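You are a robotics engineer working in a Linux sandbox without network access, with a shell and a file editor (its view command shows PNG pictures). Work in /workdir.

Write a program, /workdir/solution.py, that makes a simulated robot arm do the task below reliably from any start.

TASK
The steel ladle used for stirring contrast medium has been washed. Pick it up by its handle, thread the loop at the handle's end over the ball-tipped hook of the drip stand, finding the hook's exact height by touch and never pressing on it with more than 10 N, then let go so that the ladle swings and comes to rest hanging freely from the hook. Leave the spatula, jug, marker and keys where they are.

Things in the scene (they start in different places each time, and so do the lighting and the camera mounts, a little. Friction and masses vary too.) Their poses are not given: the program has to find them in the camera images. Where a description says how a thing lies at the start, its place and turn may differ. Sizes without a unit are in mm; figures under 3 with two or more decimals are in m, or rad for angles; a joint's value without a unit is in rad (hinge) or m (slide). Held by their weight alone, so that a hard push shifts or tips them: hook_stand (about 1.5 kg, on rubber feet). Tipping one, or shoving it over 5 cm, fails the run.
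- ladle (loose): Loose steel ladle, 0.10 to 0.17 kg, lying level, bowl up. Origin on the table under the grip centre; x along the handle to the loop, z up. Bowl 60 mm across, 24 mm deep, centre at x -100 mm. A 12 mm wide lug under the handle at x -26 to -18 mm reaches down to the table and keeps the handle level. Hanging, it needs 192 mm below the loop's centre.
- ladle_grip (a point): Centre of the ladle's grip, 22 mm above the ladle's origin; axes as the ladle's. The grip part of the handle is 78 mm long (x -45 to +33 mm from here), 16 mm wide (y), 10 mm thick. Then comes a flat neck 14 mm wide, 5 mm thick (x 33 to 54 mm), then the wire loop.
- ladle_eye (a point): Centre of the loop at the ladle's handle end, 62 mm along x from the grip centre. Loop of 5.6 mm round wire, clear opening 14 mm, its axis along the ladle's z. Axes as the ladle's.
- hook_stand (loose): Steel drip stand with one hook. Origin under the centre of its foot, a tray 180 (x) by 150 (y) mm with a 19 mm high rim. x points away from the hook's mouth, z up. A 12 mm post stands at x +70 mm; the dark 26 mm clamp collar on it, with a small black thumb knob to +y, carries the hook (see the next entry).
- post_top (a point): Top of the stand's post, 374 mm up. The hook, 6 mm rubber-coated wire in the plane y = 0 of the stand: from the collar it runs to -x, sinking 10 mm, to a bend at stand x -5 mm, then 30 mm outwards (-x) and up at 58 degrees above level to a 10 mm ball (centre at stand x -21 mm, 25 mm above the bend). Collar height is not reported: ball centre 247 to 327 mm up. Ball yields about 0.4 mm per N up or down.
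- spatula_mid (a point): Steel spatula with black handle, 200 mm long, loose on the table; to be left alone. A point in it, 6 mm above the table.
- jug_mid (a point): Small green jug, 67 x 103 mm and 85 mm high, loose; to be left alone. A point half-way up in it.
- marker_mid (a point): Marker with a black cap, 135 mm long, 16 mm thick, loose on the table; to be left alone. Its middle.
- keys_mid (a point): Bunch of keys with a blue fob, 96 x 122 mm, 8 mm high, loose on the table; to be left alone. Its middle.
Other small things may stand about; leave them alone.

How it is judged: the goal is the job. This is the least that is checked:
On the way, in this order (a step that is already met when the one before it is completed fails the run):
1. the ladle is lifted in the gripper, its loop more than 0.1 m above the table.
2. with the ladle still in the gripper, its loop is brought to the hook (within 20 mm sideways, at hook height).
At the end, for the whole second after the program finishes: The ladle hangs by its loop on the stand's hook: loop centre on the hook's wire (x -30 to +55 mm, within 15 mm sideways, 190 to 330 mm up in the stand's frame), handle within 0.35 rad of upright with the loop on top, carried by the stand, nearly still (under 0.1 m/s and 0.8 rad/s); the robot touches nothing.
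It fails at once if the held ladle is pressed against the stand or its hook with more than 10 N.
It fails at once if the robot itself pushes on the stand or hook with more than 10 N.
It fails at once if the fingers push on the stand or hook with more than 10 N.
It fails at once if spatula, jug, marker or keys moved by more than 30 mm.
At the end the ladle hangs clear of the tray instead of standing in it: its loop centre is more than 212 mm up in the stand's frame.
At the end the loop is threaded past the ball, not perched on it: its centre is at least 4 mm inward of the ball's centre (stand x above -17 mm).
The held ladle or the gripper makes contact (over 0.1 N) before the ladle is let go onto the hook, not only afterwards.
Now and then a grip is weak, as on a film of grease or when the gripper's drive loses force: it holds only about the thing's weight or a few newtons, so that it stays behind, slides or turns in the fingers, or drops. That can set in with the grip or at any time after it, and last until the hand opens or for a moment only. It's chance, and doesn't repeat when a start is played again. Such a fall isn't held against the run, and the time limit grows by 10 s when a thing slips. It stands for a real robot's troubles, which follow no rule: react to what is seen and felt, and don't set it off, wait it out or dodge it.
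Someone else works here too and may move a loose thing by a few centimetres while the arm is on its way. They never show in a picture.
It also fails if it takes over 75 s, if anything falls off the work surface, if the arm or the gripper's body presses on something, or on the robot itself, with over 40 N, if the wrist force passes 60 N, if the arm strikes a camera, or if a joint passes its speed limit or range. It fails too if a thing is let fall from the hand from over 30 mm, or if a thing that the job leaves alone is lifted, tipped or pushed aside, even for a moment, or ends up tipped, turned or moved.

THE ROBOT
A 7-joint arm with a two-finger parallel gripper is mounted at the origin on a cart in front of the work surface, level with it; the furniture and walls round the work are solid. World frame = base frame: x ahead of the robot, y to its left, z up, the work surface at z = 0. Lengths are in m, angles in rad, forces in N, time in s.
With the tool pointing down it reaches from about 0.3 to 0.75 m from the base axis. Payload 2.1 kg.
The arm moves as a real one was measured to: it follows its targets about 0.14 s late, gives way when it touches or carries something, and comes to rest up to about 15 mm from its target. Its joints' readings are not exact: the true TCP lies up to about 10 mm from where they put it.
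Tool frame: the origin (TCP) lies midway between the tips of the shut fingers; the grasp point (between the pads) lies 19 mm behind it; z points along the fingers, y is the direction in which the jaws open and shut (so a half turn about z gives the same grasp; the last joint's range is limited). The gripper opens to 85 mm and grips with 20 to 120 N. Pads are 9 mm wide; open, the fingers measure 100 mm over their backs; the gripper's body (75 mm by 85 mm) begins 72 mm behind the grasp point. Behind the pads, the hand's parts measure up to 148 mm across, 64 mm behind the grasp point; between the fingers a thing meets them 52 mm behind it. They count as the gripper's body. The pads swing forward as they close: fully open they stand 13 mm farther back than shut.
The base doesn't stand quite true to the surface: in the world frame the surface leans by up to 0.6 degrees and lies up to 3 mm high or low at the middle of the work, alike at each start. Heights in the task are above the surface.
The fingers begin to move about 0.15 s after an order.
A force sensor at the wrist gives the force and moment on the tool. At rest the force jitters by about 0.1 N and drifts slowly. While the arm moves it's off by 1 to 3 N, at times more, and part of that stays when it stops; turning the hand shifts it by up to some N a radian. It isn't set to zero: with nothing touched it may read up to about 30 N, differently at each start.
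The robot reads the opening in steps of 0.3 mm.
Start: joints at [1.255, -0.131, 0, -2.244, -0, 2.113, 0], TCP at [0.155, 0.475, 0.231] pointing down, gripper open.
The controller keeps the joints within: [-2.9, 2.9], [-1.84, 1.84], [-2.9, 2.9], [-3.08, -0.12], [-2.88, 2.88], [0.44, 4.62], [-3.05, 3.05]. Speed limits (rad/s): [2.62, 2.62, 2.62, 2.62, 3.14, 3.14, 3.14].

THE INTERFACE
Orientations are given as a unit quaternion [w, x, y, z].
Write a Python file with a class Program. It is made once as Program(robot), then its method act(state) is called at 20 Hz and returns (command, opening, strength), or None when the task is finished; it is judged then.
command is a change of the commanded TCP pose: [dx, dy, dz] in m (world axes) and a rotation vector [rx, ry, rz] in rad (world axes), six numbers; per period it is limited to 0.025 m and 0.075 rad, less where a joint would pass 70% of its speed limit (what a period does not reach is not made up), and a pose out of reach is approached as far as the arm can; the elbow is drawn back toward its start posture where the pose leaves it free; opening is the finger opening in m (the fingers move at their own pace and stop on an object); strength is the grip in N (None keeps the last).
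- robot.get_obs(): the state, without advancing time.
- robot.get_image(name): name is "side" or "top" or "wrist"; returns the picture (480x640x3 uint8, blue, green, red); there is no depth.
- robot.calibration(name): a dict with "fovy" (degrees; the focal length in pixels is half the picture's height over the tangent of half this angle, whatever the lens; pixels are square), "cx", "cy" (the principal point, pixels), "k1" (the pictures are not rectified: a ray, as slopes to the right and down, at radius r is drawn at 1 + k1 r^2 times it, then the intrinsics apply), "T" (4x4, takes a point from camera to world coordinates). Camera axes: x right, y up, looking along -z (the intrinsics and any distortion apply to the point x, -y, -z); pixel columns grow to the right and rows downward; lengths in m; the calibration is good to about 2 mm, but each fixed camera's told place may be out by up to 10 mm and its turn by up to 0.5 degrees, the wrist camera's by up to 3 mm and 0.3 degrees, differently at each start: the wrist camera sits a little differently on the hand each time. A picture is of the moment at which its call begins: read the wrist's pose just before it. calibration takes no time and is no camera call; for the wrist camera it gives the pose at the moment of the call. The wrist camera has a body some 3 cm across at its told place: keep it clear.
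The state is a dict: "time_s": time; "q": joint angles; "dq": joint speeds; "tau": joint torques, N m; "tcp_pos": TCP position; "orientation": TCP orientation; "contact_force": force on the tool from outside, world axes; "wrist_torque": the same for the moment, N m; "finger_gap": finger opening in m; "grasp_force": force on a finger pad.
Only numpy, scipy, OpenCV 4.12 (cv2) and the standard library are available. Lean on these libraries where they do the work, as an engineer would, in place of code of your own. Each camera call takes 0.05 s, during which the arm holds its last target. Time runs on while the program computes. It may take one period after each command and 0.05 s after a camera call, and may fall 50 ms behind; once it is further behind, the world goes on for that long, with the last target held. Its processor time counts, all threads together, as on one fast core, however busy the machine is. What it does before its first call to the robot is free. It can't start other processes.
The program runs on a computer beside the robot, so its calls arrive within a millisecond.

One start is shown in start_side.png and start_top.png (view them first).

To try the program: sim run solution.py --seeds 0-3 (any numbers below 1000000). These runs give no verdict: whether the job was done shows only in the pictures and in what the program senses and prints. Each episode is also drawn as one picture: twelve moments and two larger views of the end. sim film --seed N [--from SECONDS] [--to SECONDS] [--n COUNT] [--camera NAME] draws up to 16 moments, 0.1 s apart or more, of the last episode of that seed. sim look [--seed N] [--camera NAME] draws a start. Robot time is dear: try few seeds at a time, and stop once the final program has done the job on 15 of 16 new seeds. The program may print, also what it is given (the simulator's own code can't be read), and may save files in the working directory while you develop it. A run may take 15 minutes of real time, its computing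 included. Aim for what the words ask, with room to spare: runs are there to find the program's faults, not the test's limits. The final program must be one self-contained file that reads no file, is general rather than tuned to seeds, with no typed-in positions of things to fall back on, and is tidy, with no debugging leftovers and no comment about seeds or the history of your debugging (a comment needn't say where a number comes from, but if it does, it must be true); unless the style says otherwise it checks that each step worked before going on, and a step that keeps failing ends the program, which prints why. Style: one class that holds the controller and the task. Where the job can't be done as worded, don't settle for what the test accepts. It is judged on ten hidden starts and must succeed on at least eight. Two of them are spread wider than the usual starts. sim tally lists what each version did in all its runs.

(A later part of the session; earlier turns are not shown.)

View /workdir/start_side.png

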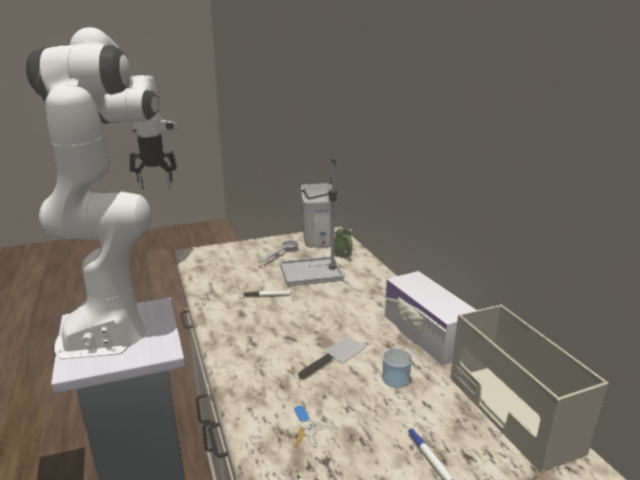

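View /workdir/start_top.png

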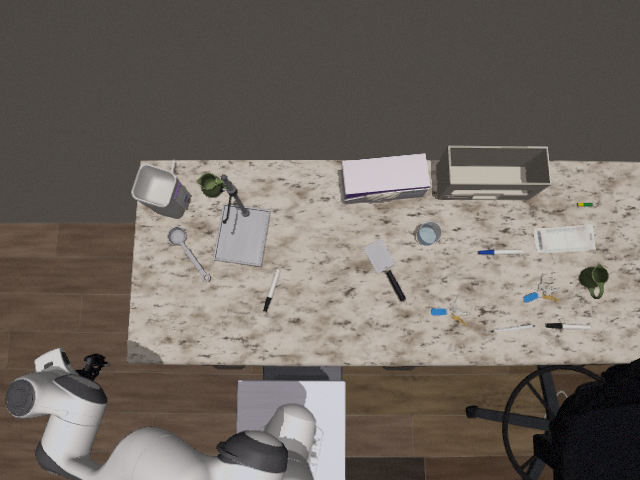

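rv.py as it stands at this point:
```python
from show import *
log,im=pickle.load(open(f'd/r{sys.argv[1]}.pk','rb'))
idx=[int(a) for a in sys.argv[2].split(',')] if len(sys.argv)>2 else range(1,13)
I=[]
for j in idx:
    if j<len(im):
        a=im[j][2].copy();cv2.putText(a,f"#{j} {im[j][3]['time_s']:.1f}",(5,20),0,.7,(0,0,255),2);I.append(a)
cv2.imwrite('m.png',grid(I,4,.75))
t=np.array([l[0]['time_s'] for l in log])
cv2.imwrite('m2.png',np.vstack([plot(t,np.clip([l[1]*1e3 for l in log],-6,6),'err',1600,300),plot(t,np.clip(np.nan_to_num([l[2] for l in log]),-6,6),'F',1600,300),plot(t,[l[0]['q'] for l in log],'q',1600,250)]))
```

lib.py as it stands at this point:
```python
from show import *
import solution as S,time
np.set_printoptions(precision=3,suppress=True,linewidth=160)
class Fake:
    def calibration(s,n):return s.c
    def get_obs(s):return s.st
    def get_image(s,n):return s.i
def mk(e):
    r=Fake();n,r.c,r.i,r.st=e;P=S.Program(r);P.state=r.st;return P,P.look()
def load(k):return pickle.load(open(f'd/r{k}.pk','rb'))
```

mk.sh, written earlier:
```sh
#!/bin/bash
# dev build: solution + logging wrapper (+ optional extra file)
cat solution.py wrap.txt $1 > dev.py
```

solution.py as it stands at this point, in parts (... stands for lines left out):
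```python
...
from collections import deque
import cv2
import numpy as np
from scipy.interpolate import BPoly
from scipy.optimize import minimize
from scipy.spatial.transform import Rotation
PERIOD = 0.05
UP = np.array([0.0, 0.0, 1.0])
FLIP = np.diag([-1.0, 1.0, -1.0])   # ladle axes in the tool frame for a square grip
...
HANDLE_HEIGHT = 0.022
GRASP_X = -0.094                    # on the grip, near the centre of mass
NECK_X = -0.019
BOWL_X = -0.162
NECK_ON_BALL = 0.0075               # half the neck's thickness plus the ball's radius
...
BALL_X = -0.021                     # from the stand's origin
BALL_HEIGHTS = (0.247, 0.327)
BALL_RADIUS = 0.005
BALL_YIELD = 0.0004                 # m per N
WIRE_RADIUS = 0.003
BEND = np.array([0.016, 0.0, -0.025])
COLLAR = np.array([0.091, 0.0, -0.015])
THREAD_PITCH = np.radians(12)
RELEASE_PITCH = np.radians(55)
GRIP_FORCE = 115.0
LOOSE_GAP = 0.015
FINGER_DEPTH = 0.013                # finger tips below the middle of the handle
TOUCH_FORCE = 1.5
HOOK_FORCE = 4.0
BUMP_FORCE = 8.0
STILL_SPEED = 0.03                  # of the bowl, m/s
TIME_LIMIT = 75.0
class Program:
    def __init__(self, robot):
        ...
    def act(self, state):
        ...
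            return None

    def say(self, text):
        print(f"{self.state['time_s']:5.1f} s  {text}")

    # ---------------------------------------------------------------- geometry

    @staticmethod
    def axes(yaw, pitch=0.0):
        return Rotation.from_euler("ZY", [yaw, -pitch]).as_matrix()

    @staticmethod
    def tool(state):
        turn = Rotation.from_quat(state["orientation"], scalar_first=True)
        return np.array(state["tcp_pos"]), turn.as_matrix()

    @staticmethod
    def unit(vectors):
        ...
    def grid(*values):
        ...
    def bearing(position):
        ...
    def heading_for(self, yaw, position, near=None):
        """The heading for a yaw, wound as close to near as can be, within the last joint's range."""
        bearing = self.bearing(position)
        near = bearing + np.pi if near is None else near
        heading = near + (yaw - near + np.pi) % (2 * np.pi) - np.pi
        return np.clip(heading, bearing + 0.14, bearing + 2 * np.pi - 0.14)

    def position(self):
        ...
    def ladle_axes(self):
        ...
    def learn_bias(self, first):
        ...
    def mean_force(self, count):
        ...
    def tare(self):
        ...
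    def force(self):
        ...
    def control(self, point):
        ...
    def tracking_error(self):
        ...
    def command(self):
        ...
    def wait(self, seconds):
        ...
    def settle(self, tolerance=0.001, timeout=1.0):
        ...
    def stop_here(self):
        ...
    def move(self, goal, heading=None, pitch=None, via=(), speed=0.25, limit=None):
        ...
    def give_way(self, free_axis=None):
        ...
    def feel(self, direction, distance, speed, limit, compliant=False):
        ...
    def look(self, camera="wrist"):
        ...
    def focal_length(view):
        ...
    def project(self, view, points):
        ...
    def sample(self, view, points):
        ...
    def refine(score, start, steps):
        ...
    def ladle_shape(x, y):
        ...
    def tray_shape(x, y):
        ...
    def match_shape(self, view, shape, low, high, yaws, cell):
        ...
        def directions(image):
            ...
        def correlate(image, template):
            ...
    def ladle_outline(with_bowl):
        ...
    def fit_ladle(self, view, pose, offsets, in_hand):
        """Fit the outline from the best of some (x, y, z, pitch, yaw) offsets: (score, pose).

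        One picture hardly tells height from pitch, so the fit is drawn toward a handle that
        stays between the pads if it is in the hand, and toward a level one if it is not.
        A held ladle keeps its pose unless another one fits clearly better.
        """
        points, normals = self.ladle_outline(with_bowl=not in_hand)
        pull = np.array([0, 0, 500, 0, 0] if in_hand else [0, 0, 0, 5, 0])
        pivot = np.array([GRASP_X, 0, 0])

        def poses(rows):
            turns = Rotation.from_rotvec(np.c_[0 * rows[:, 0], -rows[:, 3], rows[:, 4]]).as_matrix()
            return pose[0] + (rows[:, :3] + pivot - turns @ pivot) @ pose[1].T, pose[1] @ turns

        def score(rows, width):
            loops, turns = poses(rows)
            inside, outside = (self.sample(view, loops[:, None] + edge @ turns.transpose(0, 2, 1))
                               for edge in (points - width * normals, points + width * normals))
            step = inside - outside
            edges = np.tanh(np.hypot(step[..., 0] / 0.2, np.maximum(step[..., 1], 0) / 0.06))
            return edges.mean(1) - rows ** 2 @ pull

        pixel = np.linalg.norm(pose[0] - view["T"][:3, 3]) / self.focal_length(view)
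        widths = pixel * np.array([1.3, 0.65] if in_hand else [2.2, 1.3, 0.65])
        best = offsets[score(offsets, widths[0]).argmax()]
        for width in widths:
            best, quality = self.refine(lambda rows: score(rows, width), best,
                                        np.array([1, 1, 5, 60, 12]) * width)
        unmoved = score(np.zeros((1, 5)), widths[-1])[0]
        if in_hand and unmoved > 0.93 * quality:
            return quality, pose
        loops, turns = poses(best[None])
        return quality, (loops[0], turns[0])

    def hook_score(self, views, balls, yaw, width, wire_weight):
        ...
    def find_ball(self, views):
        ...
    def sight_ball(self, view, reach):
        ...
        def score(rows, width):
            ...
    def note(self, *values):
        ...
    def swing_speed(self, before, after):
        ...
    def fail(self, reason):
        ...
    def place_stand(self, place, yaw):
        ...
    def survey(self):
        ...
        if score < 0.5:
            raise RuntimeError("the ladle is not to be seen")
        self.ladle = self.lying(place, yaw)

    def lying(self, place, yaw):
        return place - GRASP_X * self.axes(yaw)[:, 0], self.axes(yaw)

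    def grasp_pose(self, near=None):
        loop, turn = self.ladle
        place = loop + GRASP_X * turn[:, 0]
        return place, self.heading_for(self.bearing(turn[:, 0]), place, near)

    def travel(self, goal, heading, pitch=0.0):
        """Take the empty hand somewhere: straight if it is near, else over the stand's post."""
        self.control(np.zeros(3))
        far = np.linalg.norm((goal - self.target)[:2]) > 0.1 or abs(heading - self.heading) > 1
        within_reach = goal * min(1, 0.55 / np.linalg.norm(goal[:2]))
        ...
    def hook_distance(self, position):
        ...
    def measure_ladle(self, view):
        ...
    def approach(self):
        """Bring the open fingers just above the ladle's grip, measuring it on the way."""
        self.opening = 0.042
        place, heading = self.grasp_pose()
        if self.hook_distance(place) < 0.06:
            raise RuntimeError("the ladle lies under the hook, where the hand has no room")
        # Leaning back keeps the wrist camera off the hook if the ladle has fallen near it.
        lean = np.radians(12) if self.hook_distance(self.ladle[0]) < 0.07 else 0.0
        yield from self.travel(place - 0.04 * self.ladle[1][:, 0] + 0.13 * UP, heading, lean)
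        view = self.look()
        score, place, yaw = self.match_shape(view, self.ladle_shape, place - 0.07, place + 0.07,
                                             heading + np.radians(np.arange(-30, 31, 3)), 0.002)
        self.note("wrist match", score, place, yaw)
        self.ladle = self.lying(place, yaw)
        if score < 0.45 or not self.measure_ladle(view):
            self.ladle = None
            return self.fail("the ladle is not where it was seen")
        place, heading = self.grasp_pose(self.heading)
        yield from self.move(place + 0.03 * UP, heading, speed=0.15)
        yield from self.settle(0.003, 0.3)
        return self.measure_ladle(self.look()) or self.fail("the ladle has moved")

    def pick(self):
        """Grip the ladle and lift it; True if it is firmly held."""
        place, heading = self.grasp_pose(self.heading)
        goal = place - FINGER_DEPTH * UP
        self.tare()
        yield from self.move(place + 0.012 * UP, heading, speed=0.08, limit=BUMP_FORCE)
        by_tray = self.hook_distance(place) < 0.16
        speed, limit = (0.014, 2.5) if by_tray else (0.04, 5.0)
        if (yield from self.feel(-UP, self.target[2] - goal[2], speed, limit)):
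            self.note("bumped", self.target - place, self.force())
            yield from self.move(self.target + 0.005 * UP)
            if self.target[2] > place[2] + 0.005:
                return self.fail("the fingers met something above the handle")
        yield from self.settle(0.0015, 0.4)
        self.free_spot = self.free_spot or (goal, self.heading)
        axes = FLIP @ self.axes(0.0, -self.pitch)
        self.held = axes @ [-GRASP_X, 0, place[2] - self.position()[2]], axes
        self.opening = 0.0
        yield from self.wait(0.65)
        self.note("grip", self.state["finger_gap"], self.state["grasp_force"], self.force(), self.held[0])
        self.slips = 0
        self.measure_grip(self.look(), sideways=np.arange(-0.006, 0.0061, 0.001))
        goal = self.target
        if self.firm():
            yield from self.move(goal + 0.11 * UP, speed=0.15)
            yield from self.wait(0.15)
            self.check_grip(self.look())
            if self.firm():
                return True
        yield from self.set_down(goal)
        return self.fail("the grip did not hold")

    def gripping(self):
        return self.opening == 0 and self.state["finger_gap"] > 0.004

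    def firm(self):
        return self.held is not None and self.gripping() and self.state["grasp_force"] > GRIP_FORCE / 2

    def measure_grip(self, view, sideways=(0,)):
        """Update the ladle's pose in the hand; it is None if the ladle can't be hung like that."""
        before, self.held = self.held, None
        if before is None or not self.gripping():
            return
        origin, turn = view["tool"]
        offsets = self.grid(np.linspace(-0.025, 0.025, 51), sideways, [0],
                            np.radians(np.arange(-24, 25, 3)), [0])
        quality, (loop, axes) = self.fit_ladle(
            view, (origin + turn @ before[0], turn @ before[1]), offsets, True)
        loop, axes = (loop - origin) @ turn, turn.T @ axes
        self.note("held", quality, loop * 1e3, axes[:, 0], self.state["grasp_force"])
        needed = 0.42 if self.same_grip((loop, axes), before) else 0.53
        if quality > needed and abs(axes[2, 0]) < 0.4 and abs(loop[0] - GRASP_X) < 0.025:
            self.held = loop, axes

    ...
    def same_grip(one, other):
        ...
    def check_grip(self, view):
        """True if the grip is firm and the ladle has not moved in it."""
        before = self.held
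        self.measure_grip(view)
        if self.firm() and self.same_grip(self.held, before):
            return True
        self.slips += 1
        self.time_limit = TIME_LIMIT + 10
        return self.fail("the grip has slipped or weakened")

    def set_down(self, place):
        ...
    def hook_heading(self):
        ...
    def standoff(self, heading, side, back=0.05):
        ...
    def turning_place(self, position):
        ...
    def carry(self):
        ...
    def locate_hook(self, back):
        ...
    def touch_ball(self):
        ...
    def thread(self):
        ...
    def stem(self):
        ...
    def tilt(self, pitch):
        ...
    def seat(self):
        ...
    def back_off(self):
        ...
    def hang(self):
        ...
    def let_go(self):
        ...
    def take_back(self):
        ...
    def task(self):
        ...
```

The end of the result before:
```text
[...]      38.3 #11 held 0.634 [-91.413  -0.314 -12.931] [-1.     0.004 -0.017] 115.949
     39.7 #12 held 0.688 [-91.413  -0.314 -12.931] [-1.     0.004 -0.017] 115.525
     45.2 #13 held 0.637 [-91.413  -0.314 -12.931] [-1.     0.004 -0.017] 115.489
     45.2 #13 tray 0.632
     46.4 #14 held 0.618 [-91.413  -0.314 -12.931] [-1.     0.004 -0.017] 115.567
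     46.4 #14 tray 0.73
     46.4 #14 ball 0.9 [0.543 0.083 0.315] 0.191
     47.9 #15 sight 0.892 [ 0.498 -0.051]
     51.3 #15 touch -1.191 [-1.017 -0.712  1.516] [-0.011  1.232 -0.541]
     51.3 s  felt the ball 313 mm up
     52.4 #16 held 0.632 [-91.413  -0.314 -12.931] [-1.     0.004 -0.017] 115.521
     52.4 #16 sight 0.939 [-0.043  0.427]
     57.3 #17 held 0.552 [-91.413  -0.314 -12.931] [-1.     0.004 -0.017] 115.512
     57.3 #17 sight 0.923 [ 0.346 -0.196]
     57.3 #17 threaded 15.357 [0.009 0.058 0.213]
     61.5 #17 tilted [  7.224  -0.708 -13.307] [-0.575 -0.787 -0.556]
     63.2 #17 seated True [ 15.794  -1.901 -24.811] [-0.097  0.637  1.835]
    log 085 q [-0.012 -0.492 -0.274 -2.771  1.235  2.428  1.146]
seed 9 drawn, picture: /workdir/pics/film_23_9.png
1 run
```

```bash
cd /workdir; python3 rv.py 085 2,3,5,6,7,8,10,11; python3 -c "
from lib import *
log,im=load('085')
for j in (2,3,5,6,7,10,11):
    st=im[j][3];o,R=S.Program.tool(st);print(j,st['q'],'heading',np.arctan2(-R[1,0],-R[0,0]),'bearing',np.arctan2(o[1],o[0]))"
```

View /workdir/m.png

```text
2 [ 0.085  0.052 -0.612 -2.57   0.017  2.61  -3.011] heading -0.6711610004787519 bearing -0.541567421200347
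3 [-0.481  0.144 -0.054 -2.585  0.03   2.733 -3.022] heading -0.68131292696026 bearing -0.5373592193041746
5 [-0.84   0.047  0.297 -2.56  -0.011  2.599  3.006] heading -0.3987670215989127 bearing -0.5371418842266144
6 [-0.577  0.148  0.037 -2.581 -0.019  2.732  3.015] heading -0.3967767943074345 bearing -0.5385198698700726
7 [-0.567 -0.139  0.034 -2.547 -0.009  2.416  3.015] heading -0.4009013528223995 bearing -0.5385063688758961
10 [-0.497  0.051 -0.038 -2.562 -0.012  2.601 -2.918] heading -0.748680199633456 bearing -0.5384535876468254
11 [-0.514  0.147 -0.021 -2.583  0.002  2.739 -2.918] heading -0.7607224715594797 bearing -0.5371784483828284
```

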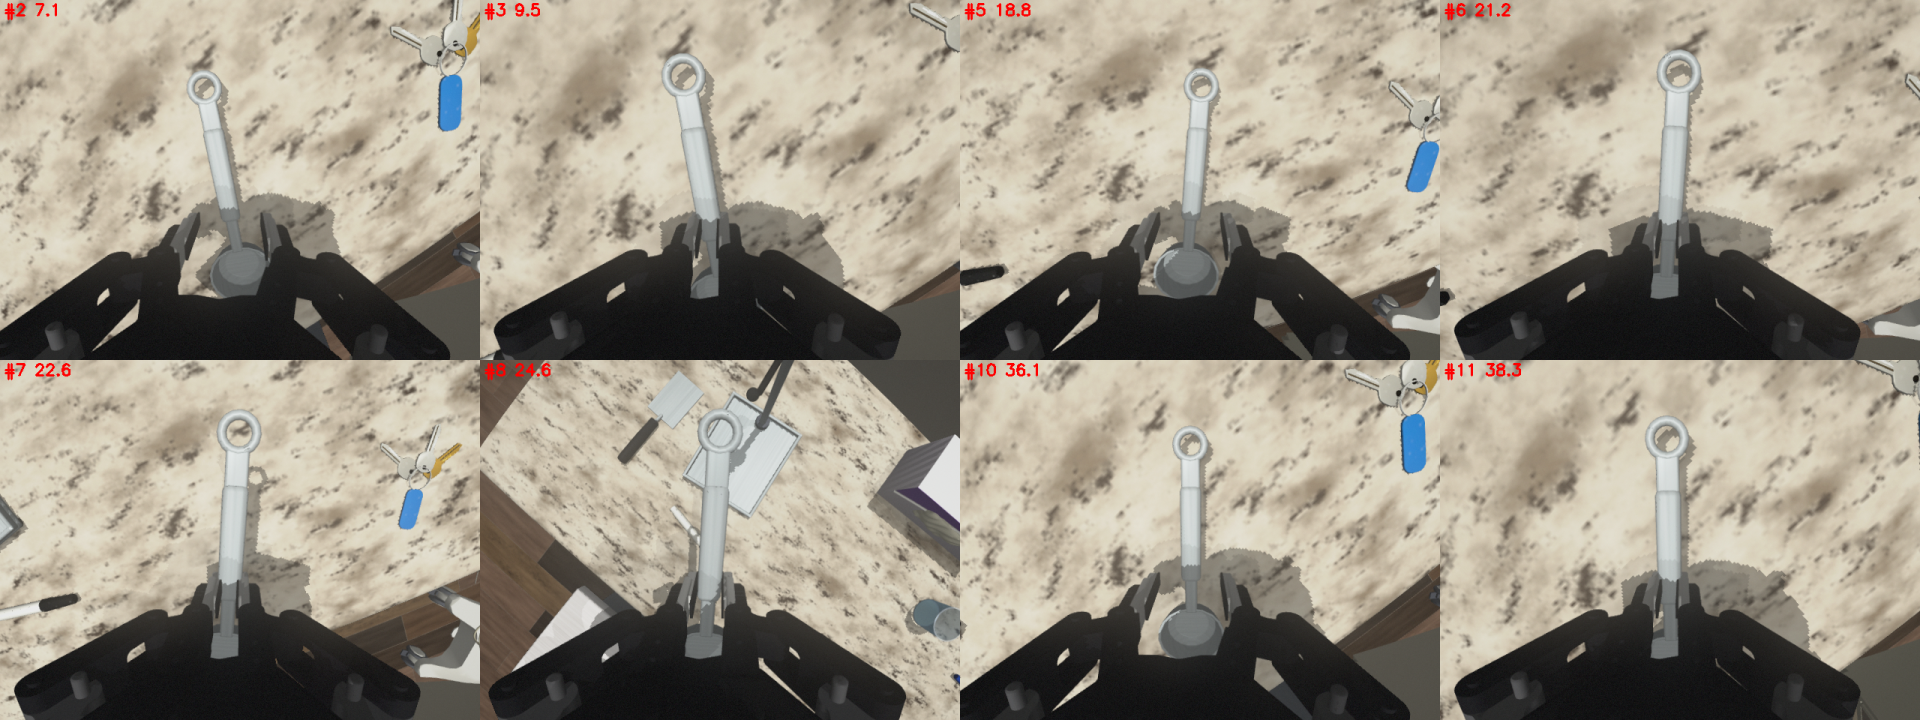

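```bash
cd /workdir; cat ed.py - > ed1.py <<'E'
rep("bearing + 0.14, bearing + 2 * np.pi - 0.14","bearing + 0.12, bearing + 2 * np.pi - 0.12")
rep('''    def grasp_pose(self, near=None):
        loop, turn = self.ladle
        place = loop + GRASP_X * turn[:, 0]
        return place, self.heading_for(self.bearing(turn[:, 0]), place, near)
''','''    def grasp_pose(self):
        """Place and heading for the grip; a little skew is taken over unwinding the wrist."""
        loop, turn = self.ladle
        place, yaw = loop + GRASP_X * turn[:, 0], self.bearing(turn[:, 0])
        heading = self.heading_for(yaw, place, self.heading)
        return place, heading if np.cos(heading - yaw) > np.cos(0.22) else self.heading_for(yaw, place)
''')
rep('''        place, heading = self.grasp_pose(self.heading)
        yield from self.move(place + 0.03''','''        place, heading = self.grasp_pose()
        if abs(heading - self.heading) > 1:
            return self.fail("the wrist must turn the other way")
        yield from self.move(place + 0.03''')
rep('''        place, heading = self.grasp_pose(self.heading)
        goal =''','''        place, heading = self.grasp_pose()
        heading = self.heading_for(heading, place, self.heading)
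        goal =''')
rep("axes = FLIP @ self.axes(0.0, -self.pitch)","axes = self.tool(self.state)[1].T @ self.ladle[1]")
rep('''        self.measure_grip(self.look(), sideways=np.arange(-0.006, 0.0061, 0.001))
''','''        near = np.linspace(-0.006, 0.006, 13)
        self.measure_grip(self.look(), self.grid(near, near, [0], 40 * near[::2], 12 * near[::2]))
''')
a=s.index("    def measure_grip");b=s.index("    @staticmethod\n    def same_grip")
s=s[:a]+'''    def measure_grip(self, view, offsets):
        """Update the ladle's pose in the hand; it is None if the ladle can't be hung like that."""
        before, self.held = self.held, None
        if before is None or not self.gripping():
            return
        origin, turn = view["tool"]
        for search in (np.zeros((1, 5)), offsets):
            quality, (loop, axes) = self.fit_ladle(
                view, (origin + turn @ before[0], turn @ before[1]), search, True)
            pose = (loop - origin) @ turn, turn.T @ axes
            if quality > 0.56 and self.same_grip(pose, before):
                break
        self.note("held", quality, pose[0] * 1e3, pose[1][:, 0], self.state["grasp_force"])
        needed = 0.42 if self.same_grip(pose, before) else 0.5
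        if quality > needed and abs(pose[1][2, 0]) < 0.4 and abs(pose[0][0] - GRASP_X) < 0.025:
            self.held = pose

'''+s[b:]
rep('''        self.measure_grip(view)
''','''        self.measure_grip(view, self.grid(np.linspace(-0.02, 0.02, 41), [0], [0],
                                          np.linspace(-0.42, 0.42, 15), np.linspace(-0.06, 0.06, 13)))
''')
open('solution.py','w').write(s)
E
python3 ed1.py; ./mk.sh; sim run dev.py --seeds 9-13 | grep -v -e tray -e ' fit' -e match
```

```text
seed 9: ran (52.39 s, 1.39 s of it while the program computed)
  peaks (forces smoothed over 0.04 s; joint_speed as a share of its limit): {'wrist_N': 6.24, 'joint_speed': 0.45}; upsets: ['ladle was moved 22 mm at 5.0 s']
  printed:
      0.0 #0 survey [0.554 0.082 0.287] 0.157 0.798 [ 0.406 -0.214  0.022] 5.76
      9.0 #2 grip 0.01 109.622 [-1.032  0.43   5.122] [-0.093  0.015 -0.012]
      9.0 #3 held 0.663 [-93.26   11.429 -15.056] [-0.99   0.126 -0.057] 109.622
     10.3 #4 held 0.709 [-93.26   11.429 -15.056] [-0.99   0.126 -0.057] 109.115
     16.0 #5 held 0.679 [-93.26   11.429 -15.056] [-0.99   0.126 -0.057] 109.112
     17.2 #6 held 0.657 [-93.26   11.429 -15.056] [-0.99   0.126 -0.057] 109.066
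     17.2 #6 ball 0.875 [0.543 0.083 0.315] 0.189
     18.6 #7 sight 0.88 [ 0.505 -0.116]
     22.0 #7 touch -1.229 [-1.359 -0.363  1.42 ] [-0.064  1.186 -0.148]
     22.0 s  felt the ball 313 mm up
     23.2 #8 held 0.64 [-93.26   11.429 -15.056] [-0.99   0.126 -0.057] 109.113
     23.2 #8 sight 0.869 [-0.015  0.188]
     28.1 #9 held 0.608 [-93.26   11.429 -15.056] [-0.99   0.126 -0.057] 109.112
     28.1 #9 sight 0.874 [0.243 0.122]
     28.1 #9 threaded 15.455 [-0.539 -0.022 -0.212]
     32.1 #9 tilted [  7.589  -0.899 -13.702] [-0.378 -0.591 -1.185]
     33.7 #9 seated True [ 15.695  -1.864 -24.863] [0.018 0.516 2.089]
     51.0 #116 swing [0.153 0.193 0.171 0.16  0.2   0.171 0.19  0.176 0.302 0.248 0.173 0.145 0.114 0.059 0.026 0.001]
     51.0 s  the ladle hangs at rest on the hook
    log 085 q [-0.018 -0.462 -0.269 -2.731  1.174  2.424  1.199]
seed 10: ran (53.28 s, 1.33 s of it while the program computed)
  peaks (forces smoothed over 0.04 s; joint_speed as a share of its limit): {'wrist_N': 4.01, 'joint_speed': 0.62}
  printed:
      0.0 #0 survey [ 0.549 -0.041  0.287] -0.209 0.866 [0.352 0.362 0.022] 0.785
      8.3 #2 grip 0.01 113.139 [-0.246 -0.016  2.177] [-0.093  0.01  -0.011]
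      8.3 #3 held 0.717 [-93.131  11.229 -13.161] [-0.995  0.094 -0.027] 113.139
      9.6 #4 held 0.714 [-93.131  11.229 -13.161] [-0.995  0.094 -0.027] 112.835
     11.9 #5 held 0.657 [-93.131  11.229 -13.161] [-0.995  0.094 -0.027] 112.812
     13.2 #6 held 0.68 [-93.131  11.229 -13.161] [-0.995  0.094 -0.027] 112.759
     13.2 #6 ball 0.828 [ 0.555 -0.037  0.292] -0.2
     14.6 #7 sight 0.982 [-0.555 -0.597]
     17.7 #7 touch 1.67 [-1.221  0.497  1.481] [-0.065 -1.013  1.008]
     17.7 s  felt the ball 293 mm up
     18.7 #8 held 0.697 [-93.131  11.229 -13.161] [-0.995  0.094 -0.027] 112.769
     18.7 #8 sight 0.975 [ 0.208 -0.843]
     23.6 #9 held 0.72 [-93.131  11.229 -13.161] [-0.995  0.094 -0.027] 112.787
     23.6 #9 sight 0.983 [-0.176 -0.213]
     23.6 #9 threaded 15.801 [ 0.02   0.096 -0.033]
     27.7 #9 tilted [ 10.029   1.146 -12.784] [ 0.104  0.182 -0.034]
     29.6 #9 seated True [ 18.882  -0.011 -27.988] [-1.024 -0.191  1.205]
     51.9 #149 swing [0.21  0.232 0.258 0.312 0.292 0.252 0.37  0.312 0.329 0.299 0.282 0.268 0.224 0.205 0.192 0.179 0.165 0.093 0.052 0.024]
     51.9 s  the ladle hangs at rest on the hook
    log 361 q [ 0.111 -0.434  0.22  -2.776 -1.329  2.439 -1.066]
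seed 11: ran (47.37 s, 1.42 s of it while the program computed)
  peaks (forces smoothed over 0.04 s; joint_speed as a share of its limit): {'wrist_N': 5.31, 'joint_speed': 0.38}
  printed:
      0.0 #0 survey [0.565 0.1   0.287] -0.262 0.783 [0.424 0.125 0.022] 1.309
      9.8 #2 grip 0.01 114.63 [-0.463 -0.117  2.399] [-0.094  0.    -0.013]
      9.8 #3 held 0.69 [-93.078  -0.492 -15.563] [-1.    -0.001 -0.027] 114.63
     11.0 #4 held 0.732 [-93.078  -0.492 -15.563] [-1.    -0.001 -0.027] 114.188
     16.3 #5 held 0.615 [-93.078  -0.492 -15.563] [-1.    -0.001 -0.027] 114.186
     17.5 #6 held 0.576 [-93.078  -0.492 -15.563] [-1.    -0.001 -0.027] 114.197
     17.5 #6 ball 0.981 [0.578 0.111 0.262] -0.281
     19.3 #7 sight 0.96 [-1.246 -0.739]
     22.4 #7 touch 2.832 [-0.7   -0.007  1.434] [-0.812  0.121 -1.381]
     22.4 s  felt the ball 266 mm up
     23.5 #8 held 0.549 [-93.078  -0.492 -15.563] [-1.    -0.001 -0.027] 114.216
     23.5 #8 sight 0.994 [ 0.53  -0.377]
     28.5 #9 held 0.589 [-93.078  -0.492 -15.563] [-1.    -0.001 -0.027] 114.211
     28.5 #9 sight 0.997 [-0.24   0.043]
     28.5 #9 threaded 15.047 [-0.536  0.463  0.542]
     32.6 #9 tilted [  9.734   1.331 -12.961] [-1.074  0.456 -0.002]
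     34.8 #9 seated True [ 20.268   0.069 -30.1  ] [-0.331  0.321  1.623]
     46.0 #75 swing [0.247 0.225 0.193 0.188 0.155 0.124 0.085 0.063 0.038 0.012]
     46.0 s  the ladle hangs at rest on the hook
    log 956 q [ 0.45  -0.221  0.104 -2.655 -1.484  2.412 -0.926]
seed 12: ran (47.89 s, 1.49 s of it while the program computed)
  peaks (forces smoothed over 0.04 s; joint_speed as a share of its limit): {'wrist_N': 4.75, 'joint_speed': 0.44}
  printed:
      0.0 #0 survey [0.509 0.134 0.287] -0.209 0.743 [ 0.499 -0.226  0.022] 4.887
      9.8 #2 grip 0.01 116.329 [-0.426  0.385  1.829] [-0.094 -0.001 -0.012]
      9.8 #3 held 0.708 [-94.678   0.75  -16.052] [-0.999 -0.001 -0.036] 116.329
     11.0 #4 held 0.725 [-94.678   0.75  -16.052] [-0.999 -0.001 -0.036] 116.063
     14.0 #5 held 0.686 [-94.678   0.75  -16.052] [-0.999 -0.001 -0.036] 116.077
     15.3 #6 held 0.71 [-94.678   0.75  -16.052] [-0.999 -0.001 -0.036] 116.026
     15.3 #6 ball 0.91 [0.508 0.138 0.28 ] -0.196
     16.9 #7 sight 0.978 [-1.166 -1.463]
     19.7 #7 touch 4.094 [-0.444  0.088  1.684] [-0.654 -0.429 -1.731]
     19.7 s  felt the ball 285 mm up
     21.2 #8 held 0.668 [-94.678   0.75  -16.052] [-0.999 -0.001 -0.036] 116.057
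     21.2 #8 sight 0.985 [0.871 0.054]
     26.1 #9 held 0.695 [-93.31    0.748 -24.087] [-0.994 -0.001 -0.106] 116.044
     26.1 s  the grip has slipped or weakened
     26.1 #9 sight 0.986 [-0.424 -0.698]
     26.1 #9 threaded 7.224 [-0.288  0.813  0.439]
     30.2 #9 tilted [ 2.657  1.387 -6.715] [-2.494 -0.741 -0.861]
     31.4 #9 seated True [  6.517   1.904 -14.119] [0.575 0.794 2.265]
     46.5 #101 swing [0.359 0.266 0.211 0.212 0.183 0.239 0.196 0.162 0.135 0.089 0.079 0.05  0.014]
     46.5 s  the ladle hangs at rest on the hook
    log 318 q [ 0.409 -0.557  0.296 -2.828 -1.064  2.444 -1.243]
seed 13: ran (50.82 s, 1.47 s of it while the program computed)
  peaks (forces smoothed over 0.04 s; joint_speed as a share of its limit): {'wrist_N': 5.15, 'joint_speed': 0.47}; upsets: ['ladle was moved 32 mm at 4.3 s']
  printed:
      0.0 #0 survey [ 0.634 -0.032  0.287] -0.157 0.762 [0.478 0.311 0.022] 0.698
      8.8 #2 grip 0.009 115.913 [-0.427 -0.44   3.746] [-0.094 -0.    -0.011]
      8.8 #3 held 0.631 [-93.027  -1.189 -14.553] [-0.999 -0.001 -0.048] 115.913
     10.1 #4 held 0.598 [-93.027  -1.189 -14.553] [-0.999 -0.001 -0.048] 115.469
     15.7 #5 held 0.529 [-93.027  -1.189 -14.553] [-0.999 -0.001 -0.048] 115.439
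     17.1 #6 held 0.576 [-93.027  -1.189 -14.553] [-0.999 -0.001 -0.048] 115.435
     17.1 #6 ball 0.905 [ 0.627 -0.031  0.26 ] -0.133
     18.9 #7 sight 0.89 [-0.419 -1.034]
     21.8 #7 touch 2.852 [-1.237  0.056  1.358] [-0.325 -1.325 -1.859]
     21.8 s  felt the ball 263 mm up
     22.8 #8 held 0.561 [-93.199  -1.418 -14.869] [-0.997 -0.    -0.08 ] 115.483
     22.8 #8 sight 0.99 [-0.085  0.097]
     27.7 #9 held 0.553 [-93.199  -1.418 -14.869] [-0.997 -0.    -0.08 ] 115.48
     27.7 #9 sight 0.975 [ 0.091 -0.277]
     27.7 #9 threaded 14.873 [ 0.378 -0.007  0.501]
     31.7 #9 tilted [  9.122   1.045 -12.827] [-0.096 -0.291 -0.116]
     33.6 #9 seated True [ 19.108   0.006 -27.45 ] [-0.483  0.372  1.801]
     49.5 #106 swing [0.137 0.206 0.207 0.24  0.239 0.208 0.2   0.201 0.183 0.161 0.135 0.089 0.049 0.007]
     49.5 s  the ladle hangs at rest on the hook
    log 449 q [ 0.222 -0.129  0.057 -2.528 -1.414  2.457 -1.037]
seed 9 drawn, picture: /workdir/pics/film_28_9.png
seed 10 drawn, picture: /workdir/pics/film_28_10.png
seed 11 drawn, picture: /workdir/pics/film_28_11.png
seed 12 drawn, picture: /workdir/pics/film_28_12.png
seed 13 drawn, picture: /workdir/pics/film_28_13.png
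5 run
```

```bash
cd /workdir; python3 -c "
from lib import *
log,im=load('318');I=[]
for j in (4,6,7,8,9):
    I.append(cv2.resize(im[j][2][40:290,240:360],None,fx=3,fy=3,interpolation=cv2.INTER_CUBIC))
log=[l for l in log if 18<l[0]['time_s']<33];t=np.array([l[0]['time_s'] for l in log])
cv2.imwrite('m.png',np.vstack([np.hstack(I),np.hstack([plot(t,[l[2] for l in log],'F',900,300),plot(t,np.clip([l[1]*1e3 for l in log],-8,8),'err',900,300)])]))"
```

View /workdir/m.png

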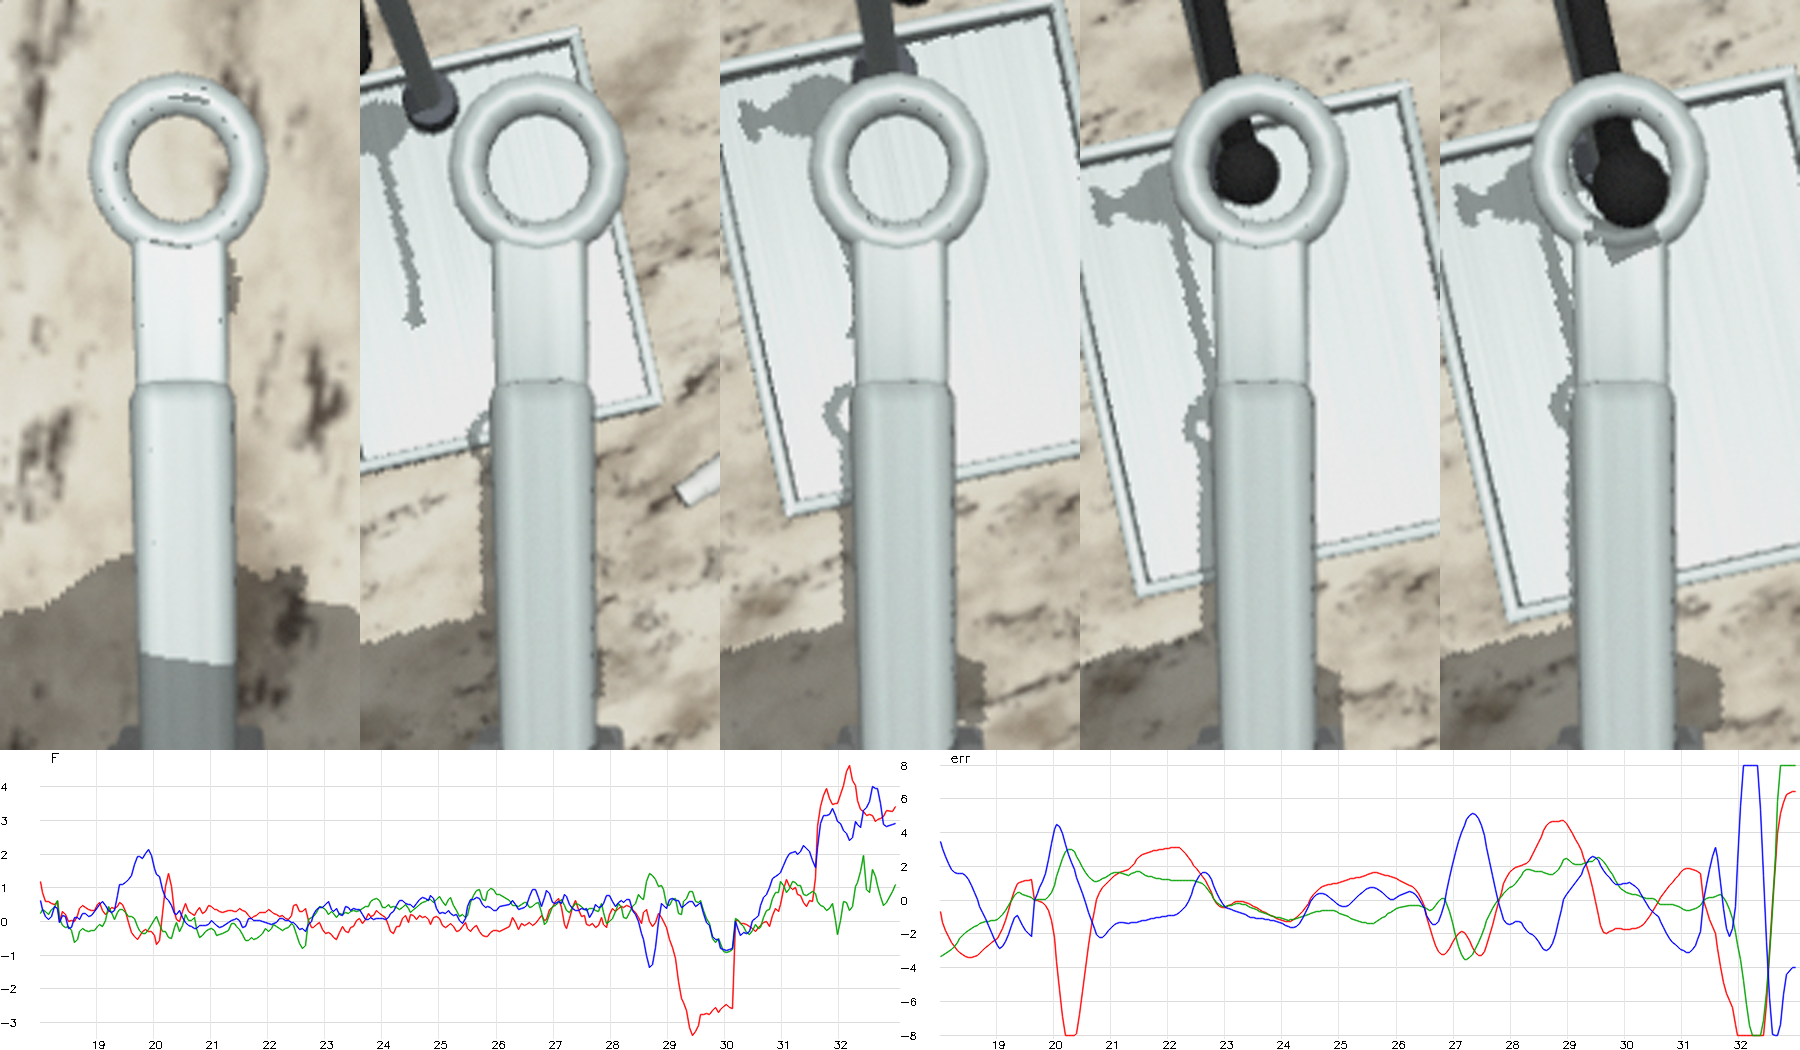

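```bash
cd /workdir; cat > t8.py <<'E'
import re
src=open('solution.py').read().replace("        if in_hand and unmoved >","        self.ratio=unmoved/quality\n        if in_hand and unmoved >")
open('tmpsol.py','w').write(src)
import lib,tmpsol;lib.S=tmpsol
from lib import *
S=tmpsol
for k in ('085','361','956','318','449'):
    log,im=load(k);P,v=mk(im[4]);o,R=v['tool'];n=np.linspace(-.015,.015,31)
    q,(l,a)=P.fit_ladle(v,(o+R@[-.094,0,-.013],R@S.FLIP),P.grid(n[10:-10],n[10:-10],[0],[0],n*10),True);h=(l-o)@R,R.T@a
    for th in (0,.055,-.055,.11,-.11):
        T=P.axes(0,th);pv=np.array([-.094,0,0]);hh=(h[0]+h[1]@(pv-T@pv),h[1]@T);r=[]
        for j in (5,6,8,9):
            P,v=mk(im[j]);o,R=v['tool'];P.fit_ladle(v,(o+R@hh[0],R@hh[1]),np.zeros((1,5)),True);r.append(P.ratio)
        print(k,th,np.round(r,2))
E
python3 t8.py
```

```text
085 0 [0.98 0.99 0.98 0.97]
085 0.055 [0.73 0.8  0.81 0.73]
085 -0.055 [0.7  0.61 0.68 0.66]
085 0.11 [0.7  0.75 0.73 0.84]
085 -0.11 [0.58 0.6  0.91 0.89]
361 0 [0.98 0.98 0.99 0.96]
361 0.055 [0.71 0.8  0.74 0.61]
361 -0.055 [0.79 0.66 0.64 0.7 ]
361 0.11 [0.55 0.6  0.53 0.81]
361 -0.11 [0.63 0.54 0.55 0.51]
956 0 [0.96 0.97 0.99 0.95]
956 0.055 [0.86 0.88 0.8  0.9 ]
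956 -0.055 [0.77 0.75 0.79 0.85]
956 0.11 [0.86 0.84 0.82 0.97]
956 -0.11 [0.64 0.81 0.9  0.96]
318 0 [1.   0.98 1.   0.88]
318 0.055 [0.91 0.76 0.89 0.92]
318 -0.055 [0.81 0.73 0.82 0.76]
318 0.11 [0.91 0.96 0.77 0.83]
318 -0.11 [0.69 0.64 0.72 0.88]
449 0 [0.96 0.98 0.94 0.92]
449 0.055 [0.87 0.75 0.76 0.92]
449 -0.055 [0.77 0.76 0.73 0.76]
449 0.11 [0.76 0.65 0.95 0.94]
449 -0.11 [0.71 0.65 0.69 0.66]
```

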